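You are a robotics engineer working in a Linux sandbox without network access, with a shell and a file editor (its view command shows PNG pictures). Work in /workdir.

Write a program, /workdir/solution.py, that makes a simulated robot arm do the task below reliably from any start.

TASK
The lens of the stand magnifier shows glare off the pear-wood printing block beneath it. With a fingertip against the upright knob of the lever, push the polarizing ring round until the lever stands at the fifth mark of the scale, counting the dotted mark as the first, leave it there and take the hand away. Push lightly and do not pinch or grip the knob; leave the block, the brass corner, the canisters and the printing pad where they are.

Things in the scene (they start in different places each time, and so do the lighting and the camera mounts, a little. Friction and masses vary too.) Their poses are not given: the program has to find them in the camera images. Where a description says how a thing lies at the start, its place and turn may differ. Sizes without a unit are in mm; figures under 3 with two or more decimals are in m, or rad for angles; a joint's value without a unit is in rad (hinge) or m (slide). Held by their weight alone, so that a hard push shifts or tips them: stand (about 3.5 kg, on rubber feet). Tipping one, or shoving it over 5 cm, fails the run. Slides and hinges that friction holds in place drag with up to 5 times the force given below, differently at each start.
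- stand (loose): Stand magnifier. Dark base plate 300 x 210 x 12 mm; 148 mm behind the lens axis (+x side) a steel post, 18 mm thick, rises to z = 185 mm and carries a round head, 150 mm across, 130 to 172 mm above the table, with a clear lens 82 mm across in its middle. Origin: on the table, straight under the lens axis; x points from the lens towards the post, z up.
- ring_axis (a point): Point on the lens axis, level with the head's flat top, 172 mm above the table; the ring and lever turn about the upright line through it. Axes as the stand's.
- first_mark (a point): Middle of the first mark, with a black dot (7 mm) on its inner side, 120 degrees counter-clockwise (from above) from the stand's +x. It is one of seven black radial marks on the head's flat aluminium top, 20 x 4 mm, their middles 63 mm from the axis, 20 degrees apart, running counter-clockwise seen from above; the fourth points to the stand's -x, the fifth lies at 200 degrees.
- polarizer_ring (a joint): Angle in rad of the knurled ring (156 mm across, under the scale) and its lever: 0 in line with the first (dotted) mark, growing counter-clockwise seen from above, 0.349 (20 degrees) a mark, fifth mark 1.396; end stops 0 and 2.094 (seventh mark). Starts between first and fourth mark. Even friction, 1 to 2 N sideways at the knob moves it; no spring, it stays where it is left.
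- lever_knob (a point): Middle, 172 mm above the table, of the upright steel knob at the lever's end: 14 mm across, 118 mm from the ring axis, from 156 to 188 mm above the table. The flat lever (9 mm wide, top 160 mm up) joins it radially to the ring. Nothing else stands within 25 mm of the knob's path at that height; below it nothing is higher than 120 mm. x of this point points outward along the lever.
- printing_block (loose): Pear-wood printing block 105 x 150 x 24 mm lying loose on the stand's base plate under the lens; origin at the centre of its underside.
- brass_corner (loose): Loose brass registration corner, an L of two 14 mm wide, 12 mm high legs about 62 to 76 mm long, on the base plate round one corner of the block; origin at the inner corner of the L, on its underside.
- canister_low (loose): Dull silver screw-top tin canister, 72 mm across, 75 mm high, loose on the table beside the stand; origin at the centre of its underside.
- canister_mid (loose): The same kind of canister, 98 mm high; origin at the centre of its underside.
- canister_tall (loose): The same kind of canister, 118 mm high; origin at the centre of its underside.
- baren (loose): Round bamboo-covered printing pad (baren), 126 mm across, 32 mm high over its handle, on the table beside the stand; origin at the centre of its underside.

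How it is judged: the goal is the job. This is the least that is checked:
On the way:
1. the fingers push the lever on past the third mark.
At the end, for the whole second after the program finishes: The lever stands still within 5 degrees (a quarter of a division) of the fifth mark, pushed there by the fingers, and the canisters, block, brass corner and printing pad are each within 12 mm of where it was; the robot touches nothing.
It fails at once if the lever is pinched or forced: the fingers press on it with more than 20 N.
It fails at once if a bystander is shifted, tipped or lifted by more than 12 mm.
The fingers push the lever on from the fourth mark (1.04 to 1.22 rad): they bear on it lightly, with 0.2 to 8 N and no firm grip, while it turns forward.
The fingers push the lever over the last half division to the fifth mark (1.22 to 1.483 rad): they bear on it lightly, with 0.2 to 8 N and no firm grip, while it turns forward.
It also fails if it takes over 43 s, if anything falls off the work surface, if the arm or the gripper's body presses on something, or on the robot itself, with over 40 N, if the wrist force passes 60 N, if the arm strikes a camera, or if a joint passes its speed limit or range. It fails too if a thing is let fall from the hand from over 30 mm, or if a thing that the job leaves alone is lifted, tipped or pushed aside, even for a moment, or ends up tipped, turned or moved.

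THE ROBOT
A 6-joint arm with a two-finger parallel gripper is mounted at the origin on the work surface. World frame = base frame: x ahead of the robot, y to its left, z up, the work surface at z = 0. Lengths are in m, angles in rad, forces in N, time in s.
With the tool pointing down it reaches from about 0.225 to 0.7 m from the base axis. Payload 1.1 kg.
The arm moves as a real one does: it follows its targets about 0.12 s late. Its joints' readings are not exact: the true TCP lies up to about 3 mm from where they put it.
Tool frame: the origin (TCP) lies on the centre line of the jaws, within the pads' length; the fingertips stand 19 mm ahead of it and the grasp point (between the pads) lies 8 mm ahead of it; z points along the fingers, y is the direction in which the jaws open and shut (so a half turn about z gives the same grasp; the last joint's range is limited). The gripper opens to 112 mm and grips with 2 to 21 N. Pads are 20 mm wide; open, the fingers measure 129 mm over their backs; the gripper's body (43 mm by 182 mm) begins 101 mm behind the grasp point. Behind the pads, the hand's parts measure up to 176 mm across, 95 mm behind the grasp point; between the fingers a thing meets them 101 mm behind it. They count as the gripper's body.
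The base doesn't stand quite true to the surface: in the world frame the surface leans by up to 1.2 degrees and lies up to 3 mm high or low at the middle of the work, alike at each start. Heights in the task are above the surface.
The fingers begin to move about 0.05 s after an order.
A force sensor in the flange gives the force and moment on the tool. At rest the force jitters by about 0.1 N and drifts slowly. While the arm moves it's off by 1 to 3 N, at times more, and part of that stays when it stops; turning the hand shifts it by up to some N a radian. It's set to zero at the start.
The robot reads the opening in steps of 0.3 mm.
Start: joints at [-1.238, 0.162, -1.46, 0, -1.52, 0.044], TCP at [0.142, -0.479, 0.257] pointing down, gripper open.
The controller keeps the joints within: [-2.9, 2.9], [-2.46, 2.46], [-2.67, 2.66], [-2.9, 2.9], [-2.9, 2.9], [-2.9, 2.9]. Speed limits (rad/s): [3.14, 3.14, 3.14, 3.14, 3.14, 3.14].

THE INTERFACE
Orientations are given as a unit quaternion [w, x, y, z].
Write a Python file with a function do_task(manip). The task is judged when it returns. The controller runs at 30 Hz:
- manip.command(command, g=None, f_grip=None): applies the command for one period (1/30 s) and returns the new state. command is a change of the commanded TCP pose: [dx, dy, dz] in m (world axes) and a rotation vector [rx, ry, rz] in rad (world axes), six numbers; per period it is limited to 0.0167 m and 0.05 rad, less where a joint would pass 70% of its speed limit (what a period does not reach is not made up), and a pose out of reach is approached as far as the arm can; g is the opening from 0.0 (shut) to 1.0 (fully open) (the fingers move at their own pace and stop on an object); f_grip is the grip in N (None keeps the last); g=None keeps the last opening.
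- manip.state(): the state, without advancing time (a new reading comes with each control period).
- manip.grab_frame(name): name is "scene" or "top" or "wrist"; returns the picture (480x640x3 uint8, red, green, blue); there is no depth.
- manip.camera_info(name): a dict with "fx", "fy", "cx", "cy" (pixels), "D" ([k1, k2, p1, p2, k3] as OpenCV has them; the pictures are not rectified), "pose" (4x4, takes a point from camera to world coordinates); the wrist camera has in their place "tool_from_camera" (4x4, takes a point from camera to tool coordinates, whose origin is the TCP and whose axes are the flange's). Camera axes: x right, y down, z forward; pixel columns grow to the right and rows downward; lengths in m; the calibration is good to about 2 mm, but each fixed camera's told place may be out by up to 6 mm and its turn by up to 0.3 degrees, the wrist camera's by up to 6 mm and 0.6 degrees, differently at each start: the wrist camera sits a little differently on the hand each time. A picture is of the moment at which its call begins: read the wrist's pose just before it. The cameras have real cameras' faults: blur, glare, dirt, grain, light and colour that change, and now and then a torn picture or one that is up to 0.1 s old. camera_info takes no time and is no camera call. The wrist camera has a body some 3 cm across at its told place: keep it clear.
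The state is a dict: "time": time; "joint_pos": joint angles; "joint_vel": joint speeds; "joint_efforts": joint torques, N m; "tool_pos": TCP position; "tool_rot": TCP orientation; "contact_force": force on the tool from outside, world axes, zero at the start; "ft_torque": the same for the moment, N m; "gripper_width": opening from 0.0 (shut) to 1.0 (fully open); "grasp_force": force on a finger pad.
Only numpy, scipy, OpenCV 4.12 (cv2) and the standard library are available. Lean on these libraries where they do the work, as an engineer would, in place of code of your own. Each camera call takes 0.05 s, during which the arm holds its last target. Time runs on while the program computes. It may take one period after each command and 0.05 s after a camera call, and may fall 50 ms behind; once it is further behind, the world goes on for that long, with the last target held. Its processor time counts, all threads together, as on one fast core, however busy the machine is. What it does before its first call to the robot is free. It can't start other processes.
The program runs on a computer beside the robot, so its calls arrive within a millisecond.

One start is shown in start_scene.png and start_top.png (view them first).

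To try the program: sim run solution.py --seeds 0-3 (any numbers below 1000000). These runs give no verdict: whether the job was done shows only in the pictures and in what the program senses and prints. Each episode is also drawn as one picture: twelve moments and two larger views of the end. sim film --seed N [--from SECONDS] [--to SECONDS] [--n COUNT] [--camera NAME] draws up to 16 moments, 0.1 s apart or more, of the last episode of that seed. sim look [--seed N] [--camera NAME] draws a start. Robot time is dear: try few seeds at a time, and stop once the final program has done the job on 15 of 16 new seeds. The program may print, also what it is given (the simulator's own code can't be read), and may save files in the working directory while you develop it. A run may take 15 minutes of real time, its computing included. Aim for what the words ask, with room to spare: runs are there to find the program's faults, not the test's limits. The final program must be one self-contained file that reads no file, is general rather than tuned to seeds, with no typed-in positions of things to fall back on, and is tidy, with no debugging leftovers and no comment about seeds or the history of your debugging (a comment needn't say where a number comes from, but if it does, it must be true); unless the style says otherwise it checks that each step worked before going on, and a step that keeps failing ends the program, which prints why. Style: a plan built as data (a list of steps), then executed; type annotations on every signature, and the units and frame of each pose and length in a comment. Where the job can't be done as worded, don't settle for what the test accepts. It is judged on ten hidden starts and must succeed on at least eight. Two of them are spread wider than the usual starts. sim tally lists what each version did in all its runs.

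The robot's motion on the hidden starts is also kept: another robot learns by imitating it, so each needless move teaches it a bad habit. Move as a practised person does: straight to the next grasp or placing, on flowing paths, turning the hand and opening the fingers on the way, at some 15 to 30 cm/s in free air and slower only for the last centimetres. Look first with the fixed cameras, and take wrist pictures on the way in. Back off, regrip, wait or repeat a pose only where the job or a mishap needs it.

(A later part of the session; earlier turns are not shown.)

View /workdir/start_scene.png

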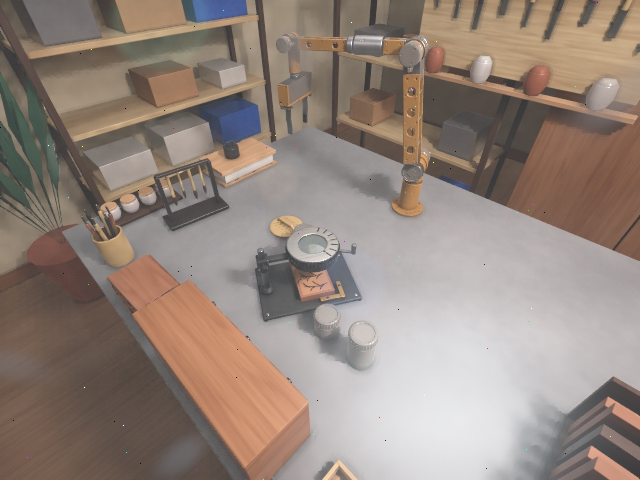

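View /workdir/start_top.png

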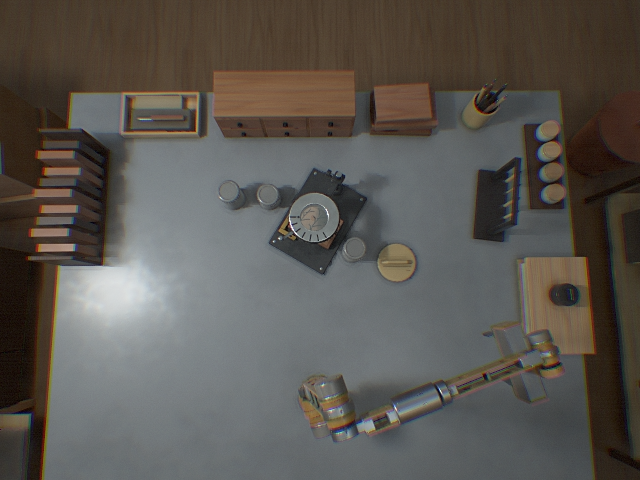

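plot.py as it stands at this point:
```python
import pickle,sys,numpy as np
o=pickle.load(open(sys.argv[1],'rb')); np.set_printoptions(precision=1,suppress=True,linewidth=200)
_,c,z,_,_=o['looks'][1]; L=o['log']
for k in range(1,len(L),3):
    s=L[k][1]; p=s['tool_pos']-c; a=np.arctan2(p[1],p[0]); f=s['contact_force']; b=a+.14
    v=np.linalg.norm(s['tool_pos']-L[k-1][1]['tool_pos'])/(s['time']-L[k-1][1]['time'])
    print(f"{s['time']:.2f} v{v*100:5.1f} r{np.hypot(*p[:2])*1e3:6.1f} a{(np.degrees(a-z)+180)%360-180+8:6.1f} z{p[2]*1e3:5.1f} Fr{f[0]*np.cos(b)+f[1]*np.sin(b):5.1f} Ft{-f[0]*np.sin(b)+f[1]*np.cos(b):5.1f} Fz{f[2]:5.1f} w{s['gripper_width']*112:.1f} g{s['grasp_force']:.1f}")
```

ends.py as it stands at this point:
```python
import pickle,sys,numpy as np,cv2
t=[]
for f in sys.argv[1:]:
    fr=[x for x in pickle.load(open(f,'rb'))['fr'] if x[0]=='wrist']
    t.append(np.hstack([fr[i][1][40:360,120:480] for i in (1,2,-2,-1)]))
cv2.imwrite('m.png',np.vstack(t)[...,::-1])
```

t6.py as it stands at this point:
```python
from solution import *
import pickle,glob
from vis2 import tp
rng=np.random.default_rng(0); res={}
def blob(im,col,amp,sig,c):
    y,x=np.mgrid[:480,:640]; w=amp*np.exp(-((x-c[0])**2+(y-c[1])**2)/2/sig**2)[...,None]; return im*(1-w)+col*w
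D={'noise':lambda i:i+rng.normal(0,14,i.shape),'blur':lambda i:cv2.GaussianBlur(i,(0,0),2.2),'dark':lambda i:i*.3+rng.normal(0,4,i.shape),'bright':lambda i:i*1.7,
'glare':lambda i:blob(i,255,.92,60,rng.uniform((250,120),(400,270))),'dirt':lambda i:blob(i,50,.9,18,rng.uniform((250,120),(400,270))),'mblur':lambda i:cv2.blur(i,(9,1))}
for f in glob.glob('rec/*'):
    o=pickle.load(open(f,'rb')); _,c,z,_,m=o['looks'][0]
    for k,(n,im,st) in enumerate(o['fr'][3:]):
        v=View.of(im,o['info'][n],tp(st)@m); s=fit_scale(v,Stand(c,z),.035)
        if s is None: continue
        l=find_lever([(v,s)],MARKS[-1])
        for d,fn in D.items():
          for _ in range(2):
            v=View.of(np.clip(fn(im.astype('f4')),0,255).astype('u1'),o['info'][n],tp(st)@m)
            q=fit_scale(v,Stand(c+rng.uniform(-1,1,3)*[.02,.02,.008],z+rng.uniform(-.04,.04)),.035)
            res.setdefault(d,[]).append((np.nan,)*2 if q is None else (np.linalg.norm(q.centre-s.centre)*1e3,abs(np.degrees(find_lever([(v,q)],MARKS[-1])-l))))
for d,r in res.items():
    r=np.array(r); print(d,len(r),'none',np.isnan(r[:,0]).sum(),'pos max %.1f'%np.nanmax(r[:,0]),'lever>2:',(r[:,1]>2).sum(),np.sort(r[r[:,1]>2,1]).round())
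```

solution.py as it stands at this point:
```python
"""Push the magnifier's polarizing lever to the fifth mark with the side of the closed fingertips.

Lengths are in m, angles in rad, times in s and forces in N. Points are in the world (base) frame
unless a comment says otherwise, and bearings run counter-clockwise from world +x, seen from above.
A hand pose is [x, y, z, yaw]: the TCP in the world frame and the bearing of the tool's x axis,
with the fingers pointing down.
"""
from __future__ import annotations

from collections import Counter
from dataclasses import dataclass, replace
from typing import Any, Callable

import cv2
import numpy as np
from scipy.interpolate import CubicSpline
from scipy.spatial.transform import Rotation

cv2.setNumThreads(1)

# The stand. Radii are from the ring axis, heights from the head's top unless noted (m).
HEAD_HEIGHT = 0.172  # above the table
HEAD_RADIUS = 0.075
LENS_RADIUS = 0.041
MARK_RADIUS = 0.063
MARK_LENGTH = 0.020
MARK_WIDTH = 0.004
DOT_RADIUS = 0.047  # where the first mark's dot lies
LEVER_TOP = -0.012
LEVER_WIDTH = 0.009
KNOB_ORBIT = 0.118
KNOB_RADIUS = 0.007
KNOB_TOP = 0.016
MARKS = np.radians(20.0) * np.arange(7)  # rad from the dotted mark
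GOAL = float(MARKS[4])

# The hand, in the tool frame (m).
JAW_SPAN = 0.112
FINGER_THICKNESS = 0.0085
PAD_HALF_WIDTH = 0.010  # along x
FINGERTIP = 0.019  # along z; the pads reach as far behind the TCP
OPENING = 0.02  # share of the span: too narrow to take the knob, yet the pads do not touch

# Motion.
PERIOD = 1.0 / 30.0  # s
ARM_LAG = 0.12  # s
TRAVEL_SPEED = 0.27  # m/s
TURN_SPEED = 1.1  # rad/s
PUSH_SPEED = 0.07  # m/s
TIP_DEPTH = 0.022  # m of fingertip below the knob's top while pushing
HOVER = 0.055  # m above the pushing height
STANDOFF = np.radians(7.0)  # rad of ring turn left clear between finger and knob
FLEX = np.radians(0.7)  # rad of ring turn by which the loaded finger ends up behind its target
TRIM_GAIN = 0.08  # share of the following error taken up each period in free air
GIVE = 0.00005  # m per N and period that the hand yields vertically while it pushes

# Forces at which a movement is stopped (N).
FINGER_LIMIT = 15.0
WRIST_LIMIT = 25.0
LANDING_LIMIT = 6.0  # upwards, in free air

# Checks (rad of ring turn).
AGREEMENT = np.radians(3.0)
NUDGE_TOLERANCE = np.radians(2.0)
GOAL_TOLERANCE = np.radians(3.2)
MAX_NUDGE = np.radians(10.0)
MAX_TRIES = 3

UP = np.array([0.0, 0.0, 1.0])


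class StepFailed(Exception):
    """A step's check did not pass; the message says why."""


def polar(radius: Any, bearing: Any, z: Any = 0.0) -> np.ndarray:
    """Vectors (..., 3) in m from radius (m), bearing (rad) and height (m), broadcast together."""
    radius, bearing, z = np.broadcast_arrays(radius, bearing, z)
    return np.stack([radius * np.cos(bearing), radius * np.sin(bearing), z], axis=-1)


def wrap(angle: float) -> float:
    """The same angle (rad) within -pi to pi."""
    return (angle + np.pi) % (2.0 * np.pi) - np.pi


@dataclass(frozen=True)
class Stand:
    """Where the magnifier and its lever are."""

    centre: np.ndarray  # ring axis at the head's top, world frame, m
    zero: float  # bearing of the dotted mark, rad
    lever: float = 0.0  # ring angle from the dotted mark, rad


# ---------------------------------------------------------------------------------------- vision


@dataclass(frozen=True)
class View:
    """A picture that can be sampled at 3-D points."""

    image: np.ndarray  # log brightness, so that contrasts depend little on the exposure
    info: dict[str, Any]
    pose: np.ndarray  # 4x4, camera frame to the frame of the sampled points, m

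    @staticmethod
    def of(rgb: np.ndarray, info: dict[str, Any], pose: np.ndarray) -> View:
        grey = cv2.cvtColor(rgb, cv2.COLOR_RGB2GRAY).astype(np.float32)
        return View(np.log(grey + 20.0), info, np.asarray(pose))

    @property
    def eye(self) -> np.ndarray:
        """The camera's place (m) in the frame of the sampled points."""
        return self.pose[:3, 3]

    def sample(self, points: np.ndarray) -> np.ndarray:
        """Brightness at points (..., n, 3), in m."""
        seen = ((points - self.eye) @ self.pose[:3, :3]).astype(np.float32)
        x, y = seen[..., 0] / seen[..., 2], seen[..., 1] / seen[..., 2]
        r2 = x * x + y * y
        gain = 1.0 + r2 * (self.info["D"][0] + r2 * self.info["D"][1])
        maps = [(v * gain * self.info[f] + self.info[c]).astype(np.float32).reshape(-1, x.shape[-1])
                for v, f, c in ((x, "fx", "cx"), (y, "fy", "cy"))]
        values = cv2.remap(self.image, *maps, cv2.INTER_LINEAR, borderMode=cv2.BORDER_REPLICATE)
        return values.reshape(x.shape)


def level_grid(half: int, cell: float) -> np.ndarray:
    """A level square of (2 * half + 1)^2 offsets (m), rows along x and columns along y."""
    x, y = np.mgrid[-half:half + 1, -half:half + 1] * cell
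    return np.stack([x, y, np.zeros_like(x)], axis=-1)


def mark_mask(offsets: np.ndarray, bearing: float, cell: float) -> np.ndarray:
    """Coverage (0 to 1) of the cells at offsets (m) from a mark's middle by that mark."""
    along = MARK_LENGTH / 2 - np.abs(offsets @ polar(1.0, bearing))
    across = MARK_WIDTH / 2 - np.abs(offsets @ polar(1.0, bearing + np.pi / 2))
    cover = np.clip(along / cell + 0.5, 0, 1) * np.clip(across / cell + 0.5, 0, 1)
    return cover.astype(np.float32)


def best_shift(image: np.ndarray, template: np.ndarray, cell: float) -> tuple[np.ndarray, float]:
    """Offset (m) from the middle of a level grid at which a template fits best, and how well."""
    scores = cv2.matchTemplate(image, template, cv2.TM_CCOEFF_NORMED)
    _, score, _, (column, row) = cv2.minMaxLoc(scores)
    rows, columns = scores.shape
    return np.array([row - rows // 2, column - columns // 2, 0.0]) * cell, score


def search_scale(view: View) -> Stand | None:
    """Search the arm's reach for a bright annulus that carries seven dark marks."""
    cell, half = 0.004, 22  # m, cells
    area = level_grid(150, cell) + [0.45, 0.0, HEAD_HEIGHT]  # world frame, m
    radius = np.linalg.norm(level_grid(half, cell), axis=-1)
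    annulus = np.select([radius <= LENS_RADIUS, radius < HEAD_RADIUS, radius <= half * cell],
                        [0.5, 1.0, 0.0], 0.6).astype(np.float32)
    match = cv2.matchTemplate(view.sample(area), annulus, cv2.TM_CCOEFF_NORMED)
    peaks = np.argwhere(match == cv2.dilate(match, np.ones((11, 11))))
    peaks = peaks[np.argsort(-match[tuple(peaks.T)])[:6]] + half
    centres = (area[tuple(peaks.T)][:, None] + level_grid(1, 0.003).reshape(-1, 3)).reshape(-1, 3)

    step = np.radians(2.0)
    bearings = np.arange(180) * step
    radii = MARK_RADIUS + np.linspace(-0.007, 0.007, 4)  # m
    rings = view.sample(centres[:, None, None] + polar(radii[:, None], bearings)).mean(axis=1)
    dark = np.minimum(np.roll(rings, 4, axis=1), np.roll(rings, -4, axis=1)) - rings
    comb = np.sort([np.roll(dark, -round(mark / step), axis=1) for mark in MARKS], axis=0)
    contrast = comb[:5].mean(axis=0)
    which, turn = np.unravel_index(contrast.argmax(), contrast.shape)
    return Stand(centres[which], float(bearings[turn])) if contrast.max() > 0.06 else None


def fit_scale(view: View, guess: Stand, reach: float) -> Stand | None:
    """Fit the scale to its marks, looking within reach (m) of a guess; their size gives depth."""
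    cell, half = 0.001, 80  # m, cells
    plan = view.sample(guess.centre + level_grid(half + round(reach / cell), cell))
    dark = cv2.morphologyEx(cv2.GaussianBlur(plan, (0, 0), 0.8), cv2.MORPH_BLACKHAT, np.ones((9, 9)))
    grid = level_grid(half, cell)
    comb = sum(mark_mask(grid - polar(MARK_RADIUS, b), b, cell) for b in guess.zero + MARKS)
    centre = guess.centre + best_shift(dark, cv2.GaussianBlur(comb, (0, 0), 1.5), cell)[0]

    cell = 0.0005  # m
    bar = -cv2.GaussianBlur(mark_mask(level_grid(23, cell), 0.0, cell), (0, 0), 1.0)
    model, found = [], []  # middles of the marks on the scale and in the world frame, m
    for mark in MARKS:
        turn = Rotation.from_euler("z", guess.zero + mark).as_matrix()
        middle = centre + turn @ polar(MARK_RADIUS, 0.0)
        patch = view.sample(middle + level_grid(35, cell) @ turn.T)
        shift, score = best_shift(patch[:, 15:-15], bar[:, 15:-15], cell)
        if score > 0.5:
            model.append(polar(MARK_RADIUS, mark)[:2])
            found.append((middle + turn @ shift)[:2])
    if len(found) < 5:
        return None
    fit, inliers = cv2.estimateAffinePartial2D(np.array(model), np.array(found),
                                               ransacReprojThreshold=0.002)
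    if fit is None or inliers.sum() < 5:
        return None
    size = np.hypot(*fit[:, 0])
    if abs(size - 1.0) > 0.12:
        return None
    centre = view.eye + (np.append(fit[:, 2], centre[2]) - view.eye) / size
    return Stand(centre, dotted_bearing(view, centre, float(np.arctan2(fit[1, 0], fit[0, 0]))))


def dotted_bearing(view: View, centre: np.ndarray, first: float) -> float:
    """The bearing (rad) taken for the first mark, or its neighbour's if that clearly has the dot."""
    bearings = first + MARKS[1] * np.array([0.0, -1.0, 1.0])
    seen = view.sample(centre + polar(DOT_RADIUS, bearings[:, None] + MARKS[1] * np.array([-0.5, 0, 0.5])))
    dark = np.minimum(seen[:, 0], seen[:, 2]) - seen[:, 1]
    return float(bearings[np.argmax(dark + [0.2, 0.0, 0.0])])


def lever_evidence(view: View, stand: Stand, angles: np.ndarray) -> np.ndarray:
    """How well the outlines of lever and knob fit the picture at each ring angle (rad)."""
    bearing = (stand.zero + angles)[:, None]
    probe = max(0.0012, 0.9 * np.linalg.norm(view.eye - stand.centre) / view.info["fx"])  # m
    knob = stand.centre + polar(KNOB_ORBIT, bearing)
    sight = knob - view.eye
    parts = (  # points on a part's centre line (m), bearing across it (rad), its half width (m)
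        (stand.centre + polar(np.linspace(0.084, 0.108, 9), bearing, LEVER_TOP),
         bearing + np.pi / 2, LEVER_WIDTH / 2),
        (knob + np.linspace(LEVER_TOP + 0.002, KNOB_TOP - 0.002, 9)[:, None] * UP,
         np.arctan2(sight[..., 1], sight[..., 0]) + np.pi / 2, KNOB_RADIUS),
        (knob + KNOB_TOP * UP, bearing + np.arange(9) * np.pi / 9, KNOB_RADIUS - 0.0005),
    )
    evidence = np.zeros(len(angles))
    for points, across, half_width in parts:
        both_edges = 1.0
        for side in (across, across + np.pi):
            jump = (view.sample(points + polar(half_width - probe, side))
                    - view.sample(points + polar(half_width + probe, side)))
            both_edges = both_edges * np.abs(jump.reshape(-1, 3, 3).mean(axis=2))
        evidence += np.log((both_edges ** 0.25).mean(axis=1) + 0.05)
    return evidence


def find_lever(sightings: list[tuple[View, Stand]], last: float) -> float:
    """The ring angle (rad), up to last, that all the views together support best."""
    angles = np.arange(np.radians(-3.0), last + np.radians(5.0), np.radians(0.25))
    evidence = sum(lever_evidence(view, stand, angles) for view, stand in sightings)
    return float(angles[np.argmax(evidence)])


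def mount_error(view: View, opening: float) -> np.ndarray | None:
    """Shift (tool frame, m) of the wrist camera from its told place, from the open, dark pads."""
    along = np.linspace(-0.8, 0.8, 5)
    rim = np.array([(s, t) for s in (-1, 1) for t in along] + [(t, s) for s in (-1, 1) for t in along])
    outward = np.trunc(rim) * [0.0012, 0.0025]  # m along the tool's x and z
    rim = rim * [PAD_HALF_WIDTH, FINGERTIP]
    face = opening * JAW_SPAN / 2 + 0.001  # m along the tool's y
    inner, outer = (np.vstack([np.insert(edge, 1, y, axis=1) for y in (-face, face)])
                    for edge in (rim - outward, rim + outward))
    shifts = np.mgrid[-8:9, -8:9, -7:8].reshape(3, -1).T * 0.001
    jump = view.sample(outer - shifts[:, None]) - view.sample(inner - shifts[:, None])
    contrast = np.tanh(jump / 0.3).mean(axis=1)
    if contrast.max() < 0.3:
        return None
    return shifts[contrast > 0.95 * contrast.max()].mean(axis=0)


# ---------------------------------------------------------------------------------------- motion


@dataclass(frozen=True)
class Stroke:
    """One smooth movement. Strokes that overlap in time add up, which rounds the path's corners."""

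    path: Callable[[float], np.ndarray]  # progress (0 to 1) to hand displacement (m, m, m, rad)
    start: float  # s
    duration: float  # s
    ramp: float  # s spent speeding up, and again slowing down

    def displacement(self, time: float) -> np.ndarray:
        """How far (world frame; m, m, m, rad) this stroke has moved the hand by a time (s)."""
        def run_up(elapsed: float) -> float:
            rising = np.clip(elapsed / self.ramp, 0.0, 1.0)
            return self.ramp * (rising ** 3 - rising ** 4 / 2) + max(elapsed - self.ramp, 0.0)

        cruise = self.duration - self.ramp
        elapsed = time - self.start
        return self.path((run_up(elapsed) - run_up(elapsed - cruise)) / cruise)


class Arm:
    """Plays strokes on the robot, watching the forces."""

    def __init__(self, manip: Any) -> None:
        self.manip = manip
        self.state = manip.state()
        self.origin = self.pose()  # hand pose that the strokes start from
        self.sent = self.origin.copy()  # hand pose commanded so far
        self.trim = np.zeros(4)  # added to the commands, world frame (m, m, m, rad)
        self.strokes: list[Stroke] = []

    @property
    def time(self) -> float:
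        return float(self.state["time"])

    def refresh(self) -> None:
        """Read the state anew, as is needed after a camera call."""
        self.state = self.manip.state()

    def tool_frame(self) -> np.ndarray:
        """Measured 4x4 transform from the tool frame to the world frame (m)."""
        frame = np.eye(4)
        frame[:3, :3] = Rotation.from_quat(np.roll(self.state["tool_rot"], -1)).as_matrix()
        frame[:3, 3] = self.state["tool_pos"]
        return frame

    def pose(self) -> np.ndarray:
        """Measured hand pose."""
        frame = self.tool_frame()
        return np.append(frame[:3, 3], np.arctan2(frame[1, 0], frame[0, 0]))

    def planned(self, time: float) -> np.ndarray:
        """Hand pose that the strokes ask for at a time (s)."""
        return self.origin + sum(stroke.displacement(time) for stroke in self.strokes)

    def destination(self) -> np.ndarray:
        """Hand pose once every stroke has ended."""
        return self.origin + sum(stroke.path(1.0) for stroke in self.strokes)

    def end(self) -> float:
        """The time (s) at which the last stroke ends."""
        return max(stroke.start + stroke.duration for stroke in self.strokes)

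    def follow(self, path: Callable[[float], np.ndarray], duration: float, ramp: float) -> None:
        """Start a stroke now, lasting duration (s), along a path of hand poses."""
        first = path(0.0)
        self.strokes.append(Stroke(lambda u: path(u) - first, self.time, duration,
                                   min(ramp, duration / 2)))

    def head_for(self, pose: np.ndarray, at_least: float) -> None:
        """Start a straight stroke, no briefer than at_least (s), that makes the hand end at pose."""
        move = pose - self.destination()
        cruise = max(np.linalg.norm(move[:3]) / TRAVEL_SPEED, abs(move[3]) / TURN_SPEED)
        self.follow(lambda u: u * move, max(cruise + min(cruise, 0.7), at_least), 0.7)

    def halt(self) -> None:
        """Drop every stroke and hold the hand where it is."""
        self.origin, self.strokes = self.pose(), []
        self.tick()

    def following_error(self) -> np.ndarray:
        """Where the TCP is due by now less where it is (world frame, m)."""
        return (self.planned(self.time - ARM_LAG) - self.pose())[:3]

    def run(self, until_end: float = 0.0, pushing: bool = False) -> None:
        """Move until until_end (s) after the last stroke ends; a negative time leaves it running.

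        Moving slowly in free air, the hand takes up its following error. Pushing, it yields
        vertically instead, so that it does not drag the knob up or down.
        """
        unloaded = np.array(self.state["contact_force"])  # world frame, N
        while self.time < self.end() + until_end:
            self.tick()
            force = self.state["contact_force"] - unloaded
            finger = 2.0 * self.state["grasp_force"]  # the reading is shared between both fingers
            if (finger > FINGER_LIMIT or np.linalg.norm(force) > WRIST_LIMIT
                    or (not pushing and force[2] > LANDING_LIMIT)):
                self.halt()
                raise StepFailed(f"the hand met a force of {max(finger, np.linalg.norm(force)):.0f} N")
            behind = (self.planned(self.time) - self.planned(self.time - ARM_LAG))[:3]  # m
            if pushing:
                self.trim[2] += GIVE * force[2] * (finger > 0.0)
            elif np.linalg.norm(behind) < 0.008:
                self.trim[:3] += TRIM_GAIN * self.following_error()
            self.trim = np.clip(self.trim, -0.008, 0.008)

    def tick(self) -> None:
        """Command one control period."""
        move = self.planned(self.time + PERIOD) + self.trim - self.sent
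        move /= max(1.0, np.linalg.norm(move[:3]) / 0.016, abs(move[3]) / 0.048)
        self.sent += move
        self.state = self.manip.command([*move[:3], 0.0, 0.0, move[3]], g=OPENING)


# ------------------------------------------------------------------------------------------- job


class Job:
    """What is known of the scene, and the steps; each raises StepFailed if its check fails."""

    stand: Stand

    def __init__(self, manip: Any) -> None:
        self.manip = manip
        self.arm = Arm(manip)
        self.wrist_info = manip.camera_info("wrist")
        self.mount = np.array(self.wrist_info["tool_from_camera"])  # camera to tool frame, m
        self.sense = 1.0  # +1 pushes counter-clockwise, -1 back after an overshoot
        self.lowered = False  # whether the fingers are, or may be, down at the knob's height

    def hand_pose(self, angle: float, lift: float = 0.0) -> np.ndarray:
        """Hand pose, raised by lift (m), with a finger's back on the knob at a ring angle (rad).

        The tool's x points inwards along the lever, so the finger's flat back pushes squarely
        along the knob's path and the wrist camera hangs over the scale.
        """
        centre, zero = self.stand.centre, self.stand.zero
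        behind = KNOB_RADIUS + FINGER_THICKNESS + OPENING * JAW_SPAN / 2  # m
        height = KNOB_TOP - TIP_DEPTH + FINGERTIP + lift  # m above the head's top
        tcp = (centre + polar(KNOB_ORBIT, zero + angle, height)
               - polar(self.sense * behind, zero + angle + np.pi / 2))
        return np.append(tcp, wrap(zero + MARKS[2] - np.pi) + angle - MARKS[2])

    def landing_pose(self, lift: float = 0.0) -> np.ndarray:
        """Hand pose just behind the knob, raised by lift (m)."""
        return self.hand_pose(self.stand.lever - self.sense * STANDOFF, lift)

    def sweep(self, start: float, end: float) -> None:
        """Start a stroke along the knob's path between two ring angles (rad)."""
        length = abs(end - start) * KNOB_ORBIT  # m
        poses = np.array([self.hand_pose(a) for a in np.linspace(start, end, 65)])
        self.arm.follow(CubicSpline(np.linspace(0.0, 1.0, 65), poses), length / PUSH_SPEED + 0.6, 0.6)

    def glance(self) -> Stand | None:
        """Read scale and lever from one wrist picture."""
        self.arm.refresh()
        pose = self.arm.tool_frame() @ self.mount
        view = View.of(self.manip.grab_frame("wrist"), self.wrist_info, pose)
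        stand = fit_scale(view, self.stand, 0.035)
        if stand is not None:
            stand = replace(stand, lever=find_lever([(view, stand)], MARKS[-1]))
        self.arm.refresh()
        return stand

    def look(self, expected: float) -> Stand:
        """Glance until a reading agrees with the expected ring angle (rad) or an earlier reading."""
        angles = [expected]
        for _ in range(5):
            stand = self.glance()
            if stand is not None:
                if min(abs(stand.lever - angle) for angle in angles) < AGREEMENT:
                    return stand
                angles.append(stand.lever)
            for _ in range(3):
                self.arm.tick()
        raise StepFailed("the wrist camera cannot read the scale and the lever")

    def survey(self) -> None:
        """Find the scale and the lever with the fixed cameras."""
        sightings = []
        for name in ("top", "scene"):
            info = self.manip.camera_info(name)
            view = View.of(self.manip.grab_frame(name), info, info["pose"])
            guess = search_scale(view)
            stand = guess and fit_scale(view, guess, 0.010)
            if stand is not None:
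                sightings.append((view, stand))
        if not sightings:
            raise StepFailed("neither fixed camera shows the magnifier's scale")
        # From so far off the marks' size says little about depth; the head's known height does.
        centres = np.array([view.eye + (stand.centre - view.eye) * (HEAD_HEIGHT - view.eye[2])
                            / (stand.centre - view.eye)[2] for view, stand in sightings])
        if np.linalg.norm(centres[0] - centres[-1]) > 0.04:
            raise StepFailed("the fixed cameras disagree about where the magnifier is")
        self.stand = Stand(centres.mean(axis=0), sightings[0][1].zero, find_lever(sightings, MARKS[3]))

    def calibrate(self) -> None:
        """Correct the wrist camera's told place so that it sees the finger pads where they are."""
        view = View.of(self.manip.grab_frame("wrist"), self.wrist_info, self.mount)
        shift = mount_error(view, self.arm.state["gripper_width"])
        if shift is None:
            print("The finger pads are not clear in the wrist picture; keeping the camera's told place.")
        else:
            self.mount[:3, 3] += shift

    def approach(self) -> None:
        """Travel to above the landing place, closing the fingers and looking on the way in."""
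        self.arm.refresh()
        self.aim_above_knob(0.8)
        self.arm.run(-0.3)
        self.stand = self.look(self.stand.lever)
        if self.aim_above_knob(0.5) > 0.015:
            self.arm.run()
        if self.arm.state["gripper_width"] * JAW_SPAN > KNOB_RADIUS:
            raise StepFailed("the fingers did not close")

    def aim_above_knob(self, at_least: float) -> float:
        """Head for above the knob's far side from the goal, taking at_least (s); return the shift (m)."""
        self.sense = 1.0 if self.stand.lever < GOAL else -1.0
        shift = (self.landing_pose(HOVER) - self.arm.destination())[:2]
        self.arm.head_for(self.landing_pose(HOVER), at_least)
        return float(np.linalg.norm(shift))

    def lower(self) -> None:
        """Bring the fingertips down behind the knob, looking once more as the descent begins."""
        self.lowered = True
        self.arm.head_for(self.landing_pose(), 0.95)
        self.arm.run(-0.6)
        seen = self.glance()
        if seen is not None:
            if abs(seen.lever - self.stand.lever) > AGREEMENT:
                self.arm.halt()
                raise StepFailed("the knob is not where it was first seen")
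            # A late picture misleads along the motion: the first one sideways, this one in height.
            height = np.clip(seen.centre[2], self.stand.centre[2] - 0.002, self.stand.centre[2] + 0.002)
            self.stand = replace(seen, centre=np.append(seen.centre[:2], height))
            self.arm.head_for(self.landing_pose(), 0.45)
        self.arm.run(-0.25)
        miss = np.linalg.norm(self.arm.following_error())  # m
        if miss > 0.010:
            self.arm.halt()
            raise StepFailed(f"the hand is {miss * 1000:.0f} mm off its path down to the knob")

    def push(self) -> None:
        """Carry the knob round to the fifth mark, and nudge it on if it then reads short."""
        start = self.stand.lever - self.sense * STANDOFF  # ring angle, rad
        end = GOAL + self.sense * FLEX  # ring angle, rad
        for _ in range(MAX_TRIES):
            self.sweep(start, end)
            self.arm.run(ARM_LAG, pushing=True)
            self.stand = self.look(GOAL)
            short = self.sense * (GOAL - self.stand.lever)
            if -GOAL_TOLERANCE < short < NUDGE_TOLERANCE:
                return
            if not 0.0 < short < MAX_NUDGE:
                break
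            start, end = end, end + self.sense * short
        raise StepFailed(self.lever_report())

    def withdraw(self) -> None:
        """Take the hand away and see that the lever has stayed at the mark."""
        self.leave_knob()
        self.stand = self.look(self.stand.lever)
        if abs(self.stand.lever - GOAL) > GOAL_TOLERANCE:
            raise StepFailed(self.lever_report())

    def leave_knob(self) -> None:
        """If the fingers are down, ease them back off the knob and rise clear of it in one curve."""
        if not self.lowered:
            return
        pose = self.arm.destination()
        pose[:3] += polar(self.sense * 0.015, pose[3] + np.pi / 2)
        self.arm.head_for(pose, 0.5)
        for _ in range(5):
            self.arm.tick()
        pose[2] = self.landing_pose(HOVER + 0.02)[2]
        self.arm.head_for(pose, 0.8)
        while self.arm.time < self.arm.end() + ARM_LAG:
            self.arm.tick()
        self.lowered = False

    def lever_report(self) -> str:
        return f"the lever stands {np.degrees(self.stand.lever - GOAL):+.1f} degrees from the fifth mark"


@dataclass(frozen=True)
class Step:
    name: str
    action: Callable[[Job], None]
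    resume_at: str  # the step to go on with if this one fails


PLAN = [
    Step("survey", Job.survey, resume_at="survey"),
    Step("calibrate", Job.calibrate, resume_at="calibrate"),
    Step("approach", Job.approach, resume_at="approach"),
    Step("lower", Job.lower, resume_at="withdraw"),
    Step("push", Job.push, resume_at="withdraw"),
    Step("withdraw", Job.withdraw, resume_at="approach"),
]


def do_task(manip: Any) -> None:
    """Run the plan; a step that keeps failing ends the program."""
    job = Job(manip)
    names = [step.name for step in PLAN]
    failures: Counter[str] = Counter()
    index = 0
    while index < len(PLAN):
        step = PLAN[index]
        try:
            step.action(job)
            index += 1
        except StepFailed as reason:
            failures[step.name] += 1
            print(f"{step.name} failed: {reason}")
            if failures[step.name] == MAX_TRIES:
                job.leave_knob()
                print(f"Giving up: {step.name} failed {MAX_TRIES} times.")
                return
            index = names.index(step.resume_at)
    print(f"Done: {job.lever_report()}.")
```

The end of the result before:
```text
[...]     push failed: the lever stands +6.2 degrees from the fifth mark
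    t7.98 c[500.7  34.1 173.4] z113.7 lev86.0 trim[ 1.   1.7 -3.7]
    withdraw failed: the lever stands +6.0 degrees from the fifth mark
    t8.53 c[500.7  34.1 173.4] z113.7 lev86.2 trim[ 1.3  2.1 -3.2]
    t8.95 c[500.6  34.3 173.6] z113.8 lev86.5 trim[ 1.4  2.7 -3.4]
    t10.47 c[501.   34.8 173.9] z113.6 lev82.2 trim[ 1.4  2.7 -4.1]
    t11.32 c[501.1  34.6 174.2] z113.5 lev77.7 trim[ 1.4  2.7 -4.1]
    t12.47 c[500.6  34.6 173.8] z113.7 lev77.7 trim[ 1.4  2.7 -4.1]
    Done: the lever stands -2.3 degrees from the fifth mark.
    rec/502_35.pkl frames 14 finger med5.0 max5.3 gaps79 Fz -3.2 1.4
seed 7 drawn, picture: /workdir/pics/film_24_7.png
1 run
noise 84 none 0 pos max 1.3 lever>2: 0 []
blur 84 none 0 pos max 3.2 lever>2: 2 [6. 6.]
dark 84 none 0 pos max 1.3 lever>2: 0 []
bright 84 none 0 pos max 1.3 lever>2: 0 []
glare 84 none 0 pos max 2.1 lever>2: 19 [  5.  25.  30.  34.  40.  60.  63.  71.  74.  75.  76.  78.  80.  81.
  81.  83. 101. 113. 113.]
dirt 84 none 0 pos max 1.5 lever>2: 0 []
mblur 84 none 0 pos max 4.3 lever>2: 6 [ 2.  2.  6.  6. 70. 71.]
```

```bash
cd /workdir; python3 plot.py rec/545_-91.pkl | sed -n 36,76p; echo; python3 plot.py rec/502_35.pkl | sed -n '40,64p;88,110p'; python3 ends.py rec/545_-91.pkl rec/502_35.pkl
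```

View /workdir/m.png

```text
3.87 v 13.5 r 118.6 a  26.5 z 41.4 Fr  2.8 Ft  1.3 Fz -1.0 w2.3 g0.0
3.97 v 11.0 r 119.1 a  26.7 z 29.5 Fr  2.9 Ft  0.5 Fz -0.0 w2.3 g0.0
4.07 v  7.7 r 119.3 a  26.7 z 20.7 Fr  2.6 Ft  1.6 Fz  0.3 w2.3 g0.0
4.17 v  4.1 r 119.4 a  26.8 z 15.5 Fr  2.7 Ft  1.5 Fz -0.1 w2.3 g0.0
4.27 v  1.6 r 119.5 a  26.9 z 13.4 Fr  2.7 Ft  1.1 Fz  1.0 w2.3 g0.0
4.37 v  3.0 r 119.6 a  27.8 z 11.9 Fr  2.5 Ft  0.5 Fz -0.4 w2.3 g0.0
4.47 v  4.3 r 119.5 a  29.6 z 11.6 Fr  2.7 Ft  1.5 Fz -0.0 w2.3 g0.0
4.57 v  5.8 r 119.4 a  32.2 z 11.5 Fr  2.6 Ft  1.0 Fz  0.6 w2.3 g0.0
4.67 v  6.8 r 119.4 a  35.3 z 11.6 Fr  3.0 Ft  1.5 Fz  0.8 w2.3 g0.0
4.77 v  7.0 r 119.4 a  38.6 z 11.6 Fr  3.1 Ft  1.9 Fz  0.5 w2.3 g0.0
4.87 v  5.3 r 119.7 a  40.1 z 11.6 Fr  3.3 Ft -5.1 Fz -0.6 w2.1 g3.0
4.97 v  6.5 r 119.8 a  43.1 z 11.5 Fr  3.8 Ft -4.7 Fz  0.1 w2.1 g3.0
5.07 v  6.9 r 119.8 a  46.3 z 11.4 Fr  4.5 Ft -4.6 Fz  0.4 w2.1 g3.0
5.17 v  7.0 r 119.9 a  49.7 z 11.3 Fr  4.0 Ft -4.9 Fz -0.1 w2.1 g3.0
5.27 v  7.0 r 119.9 a  53.0 z 11.2 Fr  4.5 Ft -4.8 Fz -0.7 w2.1 g3.0
5.37 v  7.0 r 120.0 a  56.4 z 11.1 Fr  3.3 Ft -4.7 Fz -0.9 w2.1 g2.9
5.47 v  7.0 r 120.0 a  59.8 z 10.9 Fr  3.0 Ft -5.0 Fz  1.2 w2.1 g2.9
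5.57 v  6.8 r 120.1 a  63.0 z 10.8 Fr  2.9 Ft -4.0 Fz  1.6 w2.1 g2.9
5.67 v  6.3 r 120.2 a  66.2 z 10.7 Fr  3.1 Ft -5.3 Fz  1.5 w2.1 g2.8
5.77 v  5.1 r 120.4 a  68.8 z 10.7 Fr  3.9 Ft -5.6 Fz  1.2 w2.1 g2.8
5.87 v  3.5 r 120.4 a  70.7 z 10.7 Fr  2.3 Ft -5.2 Fz  0.0 w2.1 g2.7
5.97 v  1.8 r 120.5 a  71.8 z 10.6 Fr  2.6 Ft -5.5 Fz  0.1 w2.1 g2.7
6.07 v  0.7 r 120.5 a  72.3 z 10.6 Fr  3.0 Ft -5.5 Fz  0.5 w2.1 g2.6
6.17 v  0.1 r 120.5 a  72.4 z 10.6 Fr  2.6 Ft -5.4 Fz  0.6 w2.1 g2.6
6.32 v  0.1 r 120.5 a  72.4 z 10.6 Fr  2.2 Ft -5.5 Fz  0.4 w2.1 g2.6
6.47 v  0.1 r 120.5 a  72.4 z 10.6 Fr  2.5 Ft -5.4 Fz  0.5 w2.1 g2.6
6.57 v  0.3 r 120.5 a  72.5 z 10.6 Fr  2.7 Ft -5.6 Fz  0.5 w2.1 g2.6
6.67 v  1.1 r 120.5 a  72.9 z 10.6 Fr  2.7 Ft -5.7 Fz  0.4 w2.1 g2.7
6.77 v  2.4 r 120.5 a  73.8 z 10.6 Fr  2.9 Ft -5.8 Fz  0.2 w2.1 g2.7
6.87 v  3.5 r 120.5 a  75.3 z 10.6 Fr  3.4 Ft -5.4 Fz  0.9 w2.1 g2.8
6.97 v  3.9 r 120.6 a  77.1 z 10.5 Fr  3.8 Ft -5.5 Fz  1.6 w2.1 g2.8
7.07 v  3.1 r 120.6 a  78.7 z 10.5 Fr  4.3 Ft -5.9 Fz  1.6 w2.1 g2.8
7.17 v  1.8 r 120.6 a  79.8 z 10.5 Fr  4.4 Ft -5.1 Fz  1.3 w2.1 g2.7
7.27 v  0.7 r 120.6 a  80.3 z 10.5 Fr  3.9 Ft -5.8 Fz  1.4 w2.1 g2.7
7.37 v  0.1 r 120.6 a  80.4 z 10.5 Fr  3.9 Ft -5.6 Fz  1.2 w2.1 g2.7
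7.52 v  0.0 r 120.6 a  80.4 z 10.5 Fr  3.6 Ft -5.4 Fz  1.1 w2.1 g2.6
7.62 v  0.1 r 120.6 a  80.4 z 10.5 Fr  4.2 Ft -5.0 Fz  1.0 w2.1 g2.5
7.72 v  1.7 r 121.0 a  80.3 z 11.1 Fr  4.7 Ft -0.9 Fz -0.2 w2.3 g0.5
7.82 v  5.6 r 121.1 a  79.9 z 15.2 Fr  5.7 Ft  0.4 Fz -0.4 w2.3 g0.0
7.92 v 11.1 r 124.2 a  77.5 z 22.2 Fr  6.0 Ft  0.4 Fz -1.2 w2.3 g0.0
8.02 v 16.8 r 124.6 a  77.1 z 36.7 Fr  5.5 Ft  0.4 Fz -1.0 w2.3 g0.0

4.27 v  2.1 r 118.8 a  24.5 z 15.2 Fr  1.0 Ft -0.1 Fz  0.2 w2.3 g0.0
4.37 v  3.1 r 118.8 a  25.5 z 13.4 Fr  0.5 Ft -1.1 Fz  0.2 w2.3 g0.0
4.47 v  4.2 r 118.8 a  27.3 z 13.2 Fr  0.7 Ft -1.4 Fz -0.5 w2.3 g0.0
4.57 v  5.8 r 118.8 a  29.9 z 13.3 Fr  1.7 Ft -0.7 Fz  0.7 w2.3 g0.0
4.67 v  2.6 r 119.0 a  31.5 z 13.5 Fr  1.3 Ft -6.0 Fz -3.2 w2.3 g2.6
4.77 v  6.7 r 119.1 a  34.7 z 13.3 Fr  2.1 Ft -6.2 Fz -2.5 w2.1 g2.6
4.87 v  6.9 r 119.2 a  38.0 z 13.1 Fr  1.7 Ft -5.9 Fz -2.5 w2.1 g2.6
4.97 v  7.0 r 119.3 a  41.3 z 13.0 Fr  1.5 Ft -5.8 Fz -1.3 w2.1 g2.6
5.07 v  6.9 r 119.4 a  44.7 z 12.8 Fr  2.5 Ft -6.0 Fz -1.7 w2.1 g2.6
5.17 v  6.9 r 119.4 a  48.0 z 12.6 Fr  2.1 Ft -5.6 Fz -1.9 w2.1 g2.6
5.27 v  7.1 r 119.5 a  51.3 z 12.5 Fr  2.3 Ft -6.4 Fz  0.2 w2.1 g2.7
5.37 v  7.1 r 119.5 a  54.7 z 12.3 Fr  2.7 Ft -6.0 Fz -0.8 w2.1 g2.7
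5.47 v  7.2 r 119.5 a  58.2 z 12.2 Fr  2.6 Ft -7.2 Fz -0.2 w2.1 g2.7
5.57 v  7.2 r 119.6 a  61.6 z 12.0 Fr  3.0 Ft -7.1 Fz -0.4 w2.1 g2.7
5.67 v  7.1 r 119.7 a  65.0 z 11.9 Fr  2.4 Ft -6.1 Fz -0.4 w2.1 g2.7
5.77 v  7.2 r 119.8 a  68.4 z 11.8 Fr  3.8 Ft -6.7 Fz  0.7 w2.1 g2.7
5.87 v  7.1 r 119.8 a  71.9 z 11.6 Fr  2.7 Ft -6.9 Fz  0.6 w2.1 g2.6
5.97 v  7.1 r 119.9 a  75.3 z 11.6 Fr  2.8 Ft -6.7 Fz -0.1 w2.1 g2.6
6.07 v  6.9 r 120.1 a  78.6 z 11.5 Fr  2.5 Ft -7.7 Fz -0.6 w2.1 g2.6
6.17 v  6.0 r 120.2 a  81.7 z 11.4 Fr  1.5 Ft -7.2 Fz -0.8 w2.1 g2.6
6.27 v  4.7 r 120.2 a  84.1 z 11.4 Fr  1.7 Ft -7.1 Fz  0.5 w2.1 g2.5
6.37 v  2.9 r 120.3 a  85.8 z 11.3 Fr  0.8 Ft -7.3 Fz  1.0 w2.1 g2.4
6.47 v  1.4 r 120.4 a  86.7 z 11.3 Fr  0.5 Ft -6.6 Fz  1.1 w2.1 g2.4
6.57 v  0.4 r 120.4 a  87.0 z 11.3 Fr  0.4 Ft -6.9 Fz  0.6 w2.1 g2.4
6.72 v  0.0 r 120.4 a  87.1 z 11.3 Fr -0.1 Ft -6.8 Fz  1.1 w2.1 g2.4
9.32 v  7.5 r 119.4 a 109.0 z 20.4 Fr  2.2 Ft -2.7 Fz -0.5 w2.3 g0.0
9.42 v  3.9 r 119.7 a 109.1 z 15.2 Fr  2.1 Ft -3.1 Fz -0.2 w2.3 g0.0
9.52 v  1.8 r 120.0 a 109.0 z 13.0 Fr  2.4 Ft -2.8 Fz  0.5 w2.3 g0.0
9.62 v  2.5 r 120.6 a 108.3 z 11.6 Fr  1.3 Ft -3.0 Fz  0.5 w2.3 g0.0
9.72 v  3.7 r 120.9 a 106.8 z 11.4 Fr  2.3 Ft -2.2 Fz -0.1 w2.3 g0.0
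9.82 v  5.1 r 120.9 a 104.6 z 11.5 Fr  2.2 Ft -1.7 Fz  0.1 w2.3 g0.0
9.92 v  2.4 r 120.8 a 102.4 z 11.6 Fr  1.2 Ft -0.0 Fz -1.3 w2.3 g1.2
10.02 v  3.3 r 121.5 a 101.8 z 11.8 Fr  1.3 Ft  2.7 Fz -1.8 w2.3 g2.4
10.12 v  2.8 r 121.5 a 100.3 z 11.8 Fr  2.1 Ft  2.7 Fz -1.9 w2.1 g2.4
10.22 v  1.8 r 121.5 a  99.3 z 11.8 Fr  2.7 Ft  2.3 Fz -1.8 w2.1 g2.4
10.32 v  1.6 r 121.3 a  98.5 z 11.8 Fr  2.7 Ft  2.9 Fz -1.3 w2.1 g2.5
10.42 v  1.4 r 121.2 a  97.8 z 11.8 Fr  2.7 Ft  2.6 Fz -0.4 w2.1 g2.5
10.57 v  1.2 r 121.0 a  96.9 z 11.8 Fr  2.6 Ft  2.6 Fz -0.7 w2.1 g2.5
10.67 v  1.2 r 120.9 a  96.4 z 11.8 Fr  2.6 Ft  2.9 Fz -0.5 w2.1 g2.5
10.77 v  1.3 r 120.8 a  95.8 z 11.8 Fr  3.2 Ft  3.2 Fz -0.5 w2.1 g2.5
10.87 v  1.4 r 120.8 a  95.1 z 11.8 Fr  3.3 Ft  3.0 Fz -0.7 w2.1 g2.5
10.97 v  1.6 r 120.8 a  94.4 z 11.8 Fr  2.7 Ft  2.8 Fz -1.1 w2.1 g2.5
11.07 v  1.0 r 120.7 a  93.8 z 11.8 Fr  3.0 Ft  2.5 Fz -1.0 w2.1 g2.5
11.17 v  0.5 r 120.7 a  93.5 z 11.8 Fr  3.6 Ft  2.9 Fz -0.5 w2.1 g2.5
11.27 v  0.2 r 120.7 a  93.4 z 11.8 Fr  3.5 Ft  3.1 Fz -0.7 w2.1 g2.5
11.42 v  0.1 r 120.7 a  93.3 z 11.8 Fr  3.6 Ft  2.9 Fz -0.9 w2.1 g2.5
11.52 v  0.1 r 120.7 a  93.3 z 11.8 Fr  2.9 Ft  2.2 Fz -0.9 w2.1 g2.0
11.62 v  0.4 r 120.8 a  93.5 z 11.7 Fr  1.2 Ft -1.0 Fz -0.2 w2.3 g0.1
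```

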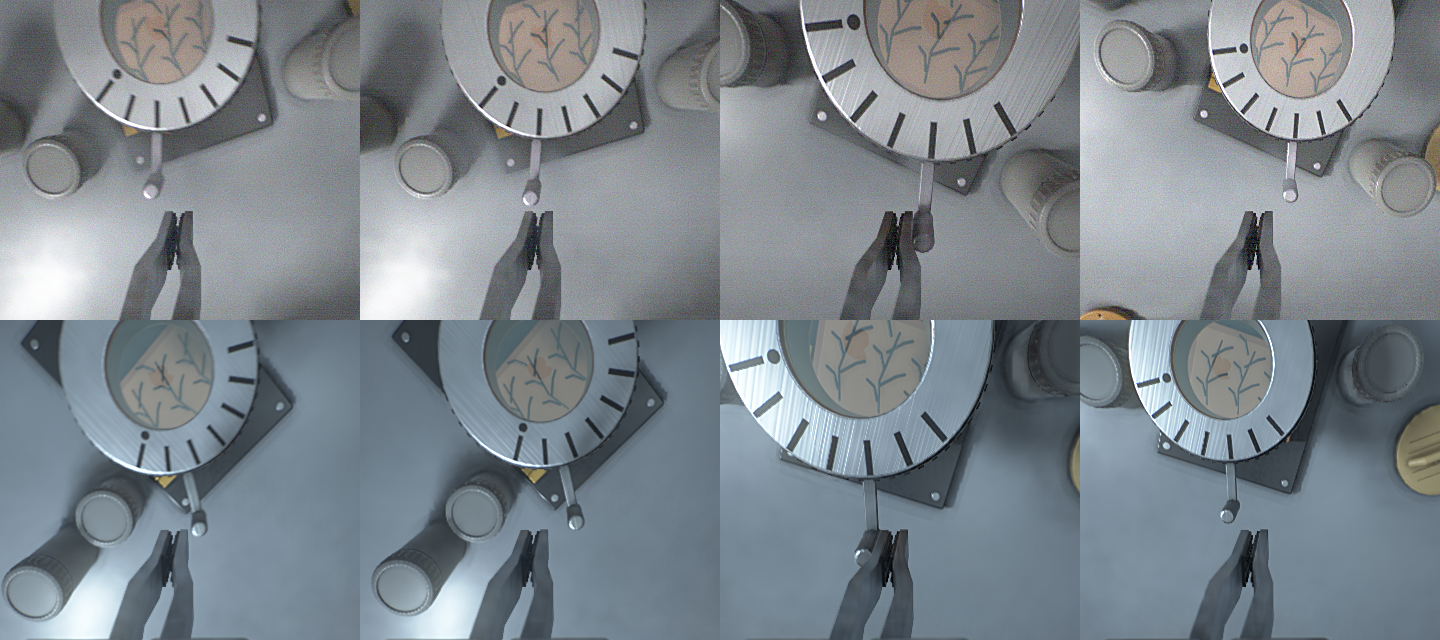

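```bash
cd /workdir; python3 - <<'E'
s=open('solution.py').read()
def rep(a,b):
    global s
    assert s.count(a)==1,a
    s=s.replace(a,b)
rep("by which the loaded finger ends up behind its target","by which the knob trails the loaded finger's reckoned back")
rep("each period in free air","each period")
rep("        self.strokes: list","        self.lead = 0.0  # m added to the commands along the tool's y, against the push's load\n        self.strokes: list")
rep("self.origin, self.strokes = self.pose(), []","self.origin, self.strokes, self.lead = self.pose(), [], 0.0")
rep("""Pushing, it yields
        vertically instead, so that it does not drag the knob up or down.""","""Pushing, it does so only
        along the push, and yields vertically so that it does not drag the knob up or down.""")
rep("""                self.trim[2] += GIVE * force[2] * (finger > 0.0)
""","""                if finger > 0.0:
                    self.trim[2] += GIVE * force[2]
                    self.lead += TRIM_GAIN * self.following_error() @ self.tool_frame()[:3, 1]
                    self.lead = np.clip(self.lead, -0.012, 0.012)
""")
rep("""        move = self.planned(self.time + PERIOD) + self.trim - self.sent
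""","""        wanted = self.planned(self.time + PERIOD) + self.trim
        wanted[:3] += polar(self.lead, wanted[3] - np.pi / 2)
        move = wanted - self.sent
""")
rep("""        for _ in range(5):
            self.arm.tick()
""","""        for lead in self.arm.lead * np.linspace(0.8, 0.0, 5):
            self.arm.lead = lead
            self.arm.tick()
""")
rep("self.arm.run(ARM_LAG, pushing=True)","self.arm.run(0.2, pushing=True)")
rep('''def find_lever(sightings: list[tuple[View, Stand]], last: float) -> float:
    """The ring angle (rad), up to last, that all the views together support best."""''','''def find_lever(sightings: list[tuple[View, Stand]], last: float, expected: float | None = None) -> float:
    """The ring angle (rad), up to last, that the views support best; near ties go to the expected."""''')
rep('''    return float(angles[np.argmax(evidence)])''','''    if expected is not None:
        evidence += 0.7 * (np.abs(angles - expected) < AGREEMENT)
    return float(angles[np.argmax(evidence)])''')
rep('''    def glance(self) -> Stand | None:
        """Read scale and lever from one wrist picture."""''','''    def glance(self, expected: float) -> Stand | None:
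        """Read scale and lever from one wrist picture, given the expected ring angle (rad)."""''')
rep("MARKS[-1]))","MARKS[-1], expected))")
rep("stand = self.glance()","stand = self.glance(expected)")
rep("seen = self.glance()","seen = self.glance(self.stand.lever)")
open('solution.py','w').write(s)
E
sed -i 's/find_lever(\[(v,q)\],MARKS\[-1\])/find_lever([(v,q)],MARKS[-1],l+rng.uniform(-.03,.03))/' t6.py; python3 t6.py
echo "--- wrong expectation must not win"; sed 's/l+rng.uniform(-.03,.03)/l+rng.choice([-1,1])*rng.uniform(.07,.5)/' t6.py > t7.py; python3 t7.py
cat solution.py wrap_tail.py > dev.py; sim run dev.py --seeds 6-9 | grep -v drawn; python3 plot.py rec/545_-91.pkl | sed -n 34,76p
```

```text
noise 84 none 0 pos max 1.4 lever>2: 0 []
blur 84 none 0 pos max 3.0 lever>2: 0 []
dark 84 none 0 pos max 1.5 lever>2: 0 []
bright 84 none 0 pos max 1.6 lever>2: 0 []
glare 84 none 1 pos max 1.6 lever>2: 12 [ 71.  71.  72.  74.  74.  74.  75.  80.  81.  83. 100. 113.]
dirt 84 none 0 pos max 1.6 lever>2: 0 []
mblur 84 none 0 pos max 3.9 lever>2: 4 [2. 2. 2. 4.]
--- wrong expectation must not win
noise 84 none 0 pos max 1.8 lever>2: 3 [ 5.  5. 10.]
blur 84 none 0 pos max 2.8 lever>2: 5 [ 5.  6.  6.  6. 12.]
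dark 84 none 0 pos max 1.6 lever>2: 2 [ 5. 10.]
bright 84 none 0 pos max 1.8 lever>2: 1 [6.]
glare 84 none 0 pos max 1.3 lever>2: 21 [  9.  10.  10.  28.  28.  40.  40.  63.  71.  71.  74.  78.  81.  82.
  82.  82.  83.  83.  83. 113. 113.]
dirt 84 none 0 pos max 1.3 lever>2: 0 []
mblur 84 none 0 pos max 3.3 lever>2: 9 [ 2.  4.  4.  4.  6.  6. 11. 71. 71.]
seed 6: ran (8.12 s)
  peaks (forces smoothed over 0.04 s; joint_speed as a share of its limit): {'wrist_N': 6.57, 'joint_speed': 0.28}
  printed:
    t2.63 c[545.1 -90.8 172.6] z123.9 lev38.0 trim[-0.   0.1 -0.3]
    t3.05 c[545.2 -90.6 171.8] z124.2 lev38.7 trim[ 1.5  1.1 -1.7]
    t5.67 c[545.3 -91.5 172.6] z124.1 lev79.7 trim[ 1.5  1.1 -1.8]
    t6.82 c[544.8 -91.3 172.4] z124.1 lev79.7 trim[ 1.5  1.1 -1.8]
    Done: the lever stands -0.3 degrees from the fifth mark.
    rec/545_-91.pkl frames 7 finger med5.7 max6.0 gaps0 Fz -1.2 1.4
seed 7: ran (8.82 s)
  peaks (forces smoothed over 0.04 s; joint_speed as a share of its limit): {'wrist_N': 5.94, 'joint_speed': 0.29}
  printed:
    t3.10 c[501.8  35.1 173.5] z113.6 lev30.5 trim[-0.   0.1 -0.3]
    t3.52 c[501.6  35.  174.2] z113.5 lev30.7 trim[ 1.4  1.8 -1.8]
    t6.37 c[501.1  34.5 173.6] z113.6 lev81.2 trim[ 1.4  1.8 -4.1]
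    t7.52 c[500.6  34.3 173.4] z113.6 lev81.2 trim[ 1.4  1.8 -4.1]
    Done: the lever stands +1.2 degrees from the fifth mark.
    rec/502_35.pkl frames 7 finger med5.2 max5.4 gaps0 Fz -3.5 0.9
seed 8: ran (9.75 s)
  peaks (forces smoothed over 0.04 s; joint_speed as a share of its limit): {'wrist_N': 2.68, 'joint_speed': 0.27}
  printed:
    t3.60 c[570.8 174.  176.3] z136.0 lev16.2 trim[ 0.   0.1 -0.3]
    t4.02 c[570.7 174.4 177.1] z136.3 lev16.0 trim[ 1.7  1.6 -1.8]
    t7.30 c[572.4 173.5 176.6] z136.1 lev80.2 trim[ 1.7  1.6 -4.8]
    t8.45 c[572.3 173.  177. ] z136.1 lev80.5 trim[ 1.7  1.6 -4.8]
    Done: the lever stands +0.5 degrees from the fifth mark.
    rec/571_174.pkl frames 7 finger med2.1 max2.1 gaps0 Fz -2.3 0.3
seed 9: ran (8.15 s)
  peaks (forces smoothed over 0.04 s; joint_speed as a share of its limit): {'wrist_N': 6.37, 'joint_speed': 0.29}
  printed:
    t2.57 c[541.1 -83.4 173. ] z140.7 lev34.5 trim[ 0.   0.1 -0.3]
    t2.98 c[541.1 -83.5 173.4] z140.6 lev34.7 trim[ 1.6  1.3 -1.7]
    t5.70 c[540.9 -83.4 173.6] z140.9 lev79.5 trim[ 1.6  1.3 -0.2]
    t6.85 c[541.3 -83.5 172.6] z140.7 lev79.5 trim[ 1.6  1.3 -0.2]
    Done: the lever stands -0.5 degrees from the fifth mark.
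    rec/541_-83.pkl frames 7 finger med5.0 max5.3 gaps0 Fz -1.9 0.9
4 run
3.62 v  1.9 r 118.6 a  32.5 z 14.7 Fr  2.9 Ft  1.5 Fz  0.2 w2.3 g0.0
3.72 v  3.1 r 118.4 a  33.5 z 13.4 Fr  3.6 Ft  0.8 Fz -0.1 w2.3 g0.0
3.82 v  4.3 r 118.4 a  35.4 z 12.9 Fr  2.8 Ft  1.4 Fz  0.0 w2.3 g0.0
3.92 v  5.8 r 118.4 a  38.0 z 12.8 Fr  3.5 Ft  0.1 Fz -0.4 w2.3 g0.0
4.02 v  3.2 r 118.7 a  39.4 z 12.9 Fr  3.2 Ft -5.1 Fz -0.6 w2.1 g2.9
4.12 v  6.4 r 118.8 a  42.3 z 12.7 Fr  3.9 Ft -5.1 Fz -0.5 w2.1 g3.0
4.22 v  7.3 r 118.9 a  45.7 z 12.6 Fr  4.0 Ft -5.3 Fz  0.1 w2.1 g3.0
4.32 v  7.5 r 118.9 a  49.3 z 12.4 Fr  4.4 Ft -5.2 Fz  0.5 w2.1 g3.0
4.42 v  7.5 r 118.9 a  53.0 z 12.3 Fr  4.7 Ft -5.3 Fz -0.1 w2.1 g3.0
4.52 v  7.4 r 118.9 a  56.6 z 12.2 Fr  4.4 Ft -4.6 Fz -0.4 w2.1 g3.0
4.62 v  7.3 r 119.0 a  60.1 z 12.1 Fr  3.1 Ft -5.2 Fz  0.3 w2.1 g2.9
4.72 v  7.1 r 119.1 a  63.5 z 12.0 Fr  3.2 Ft -5.5 Fz  0.7 w2.1 g2.9
4.82 v  7.0 r 119.1 a  66.9 z 11.9 Fr  2.4 Ft -6.0 Fz  1.1 w2.1 g2.9
4.92 v  6.9 r 119.2 a  70.3 z 11.9 Fr  2.2 Ft -5.3 Fz  0.1 w2.1 g2.9
5.02 v  6.0 r 119.4 a  73.4 z 11.8 Fr  2.2 Ft -6.4 Fz  1.0 w2.1 g2.8
5.12 v  5.0 r 119.5 a  76.0 z 11.8 Fr  1.7 Ft -5.2 Fz  0.3 w2.1 g2.8
5.22 v  3.7 r 119.5 a  78.0 z 11.7 Fr  3.0 Ft -6.2 Fz  0.5 w2.1 g2.8
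5.32 v  2.2 r 119.5 a  79.3 z 11.7 Fr  2.6 Ft -5.7 Fz  1.1 w2.1 g2.7
5.42 v  1.1 r 119.5 a  80.0 z 11.7 Fr  2.9 Ft -6.0 Fz  1.0 w2.1 g2.7
5.52 v  0.4 r 119.5 a  80.2 z 11.7 Fr  2.6 Ft -5.9 Fz  1.4 w2.1 g2.7
5.62 v  0.2 r 119.5 a  80.4 z 11.7 Fr  2.3 Ft -5.8 Fz  1.2 w2.1 g2.7
5.77 v  0.0 r 119.5 a  80.4 z 11.7 Fr  2.6 Ft -5.5 Fz  1.0 w2.1 g2.7
5.87 v  0.3 r 119.4 a  80.3 z 11.8 Fr  4.0 Ft -1.6 Fz -1.2 w2.3 g0.9
5.97 v  3.5 r 120.2 a  79.7 z 13.3 Fr  5.5 Ft -0.2 Fz -0.3 w2.3 g0.0
6.07 v  6.9 r 121.8 a  77.6 z 16.5 Fr  5.9 Ft  0.4 Fz -0.2 w2.3 g0.0
6.17 v 10.6 r 124.2 a  74.8 z 23.1 Fr  5.1 Ft -0.0 Fz -1.2 w2.3 g0.0
6.27 v 16.4 r 125.3 a  74.1 z 37.4 Fr  6.0 Ft  0.4 Fz  0.5 w2.3 g0.0
6.37 v 18.5 r 123.4 a  74.4 z 55.5 Fr  6.0 Ft  0.6 Fz -0.2 w2.3 g0.0
6.47 v 15.1 r 123.2 a  74.5 z 72.0 Fr  5.9 Ft  1.0 Fz -0.3 w2.3 g0.0
6.57 v  9.2 r 122.9 a  74.5 z 83.2 Fr  5.7 Ft  0.8 Fz  0.1 w2.3 g0.0
6.67 v  3.2 r 122.8 a  74.5 z 88.1 Fr  5.5 Ft  0.4 Fz -0.2 w2.3 g0.0
6.77 v  0.7 r 122.8 a  74.4 z 89.2 Fr  5.5 Ft  0.4 Fz -0.7 w2.3 g0.0
```

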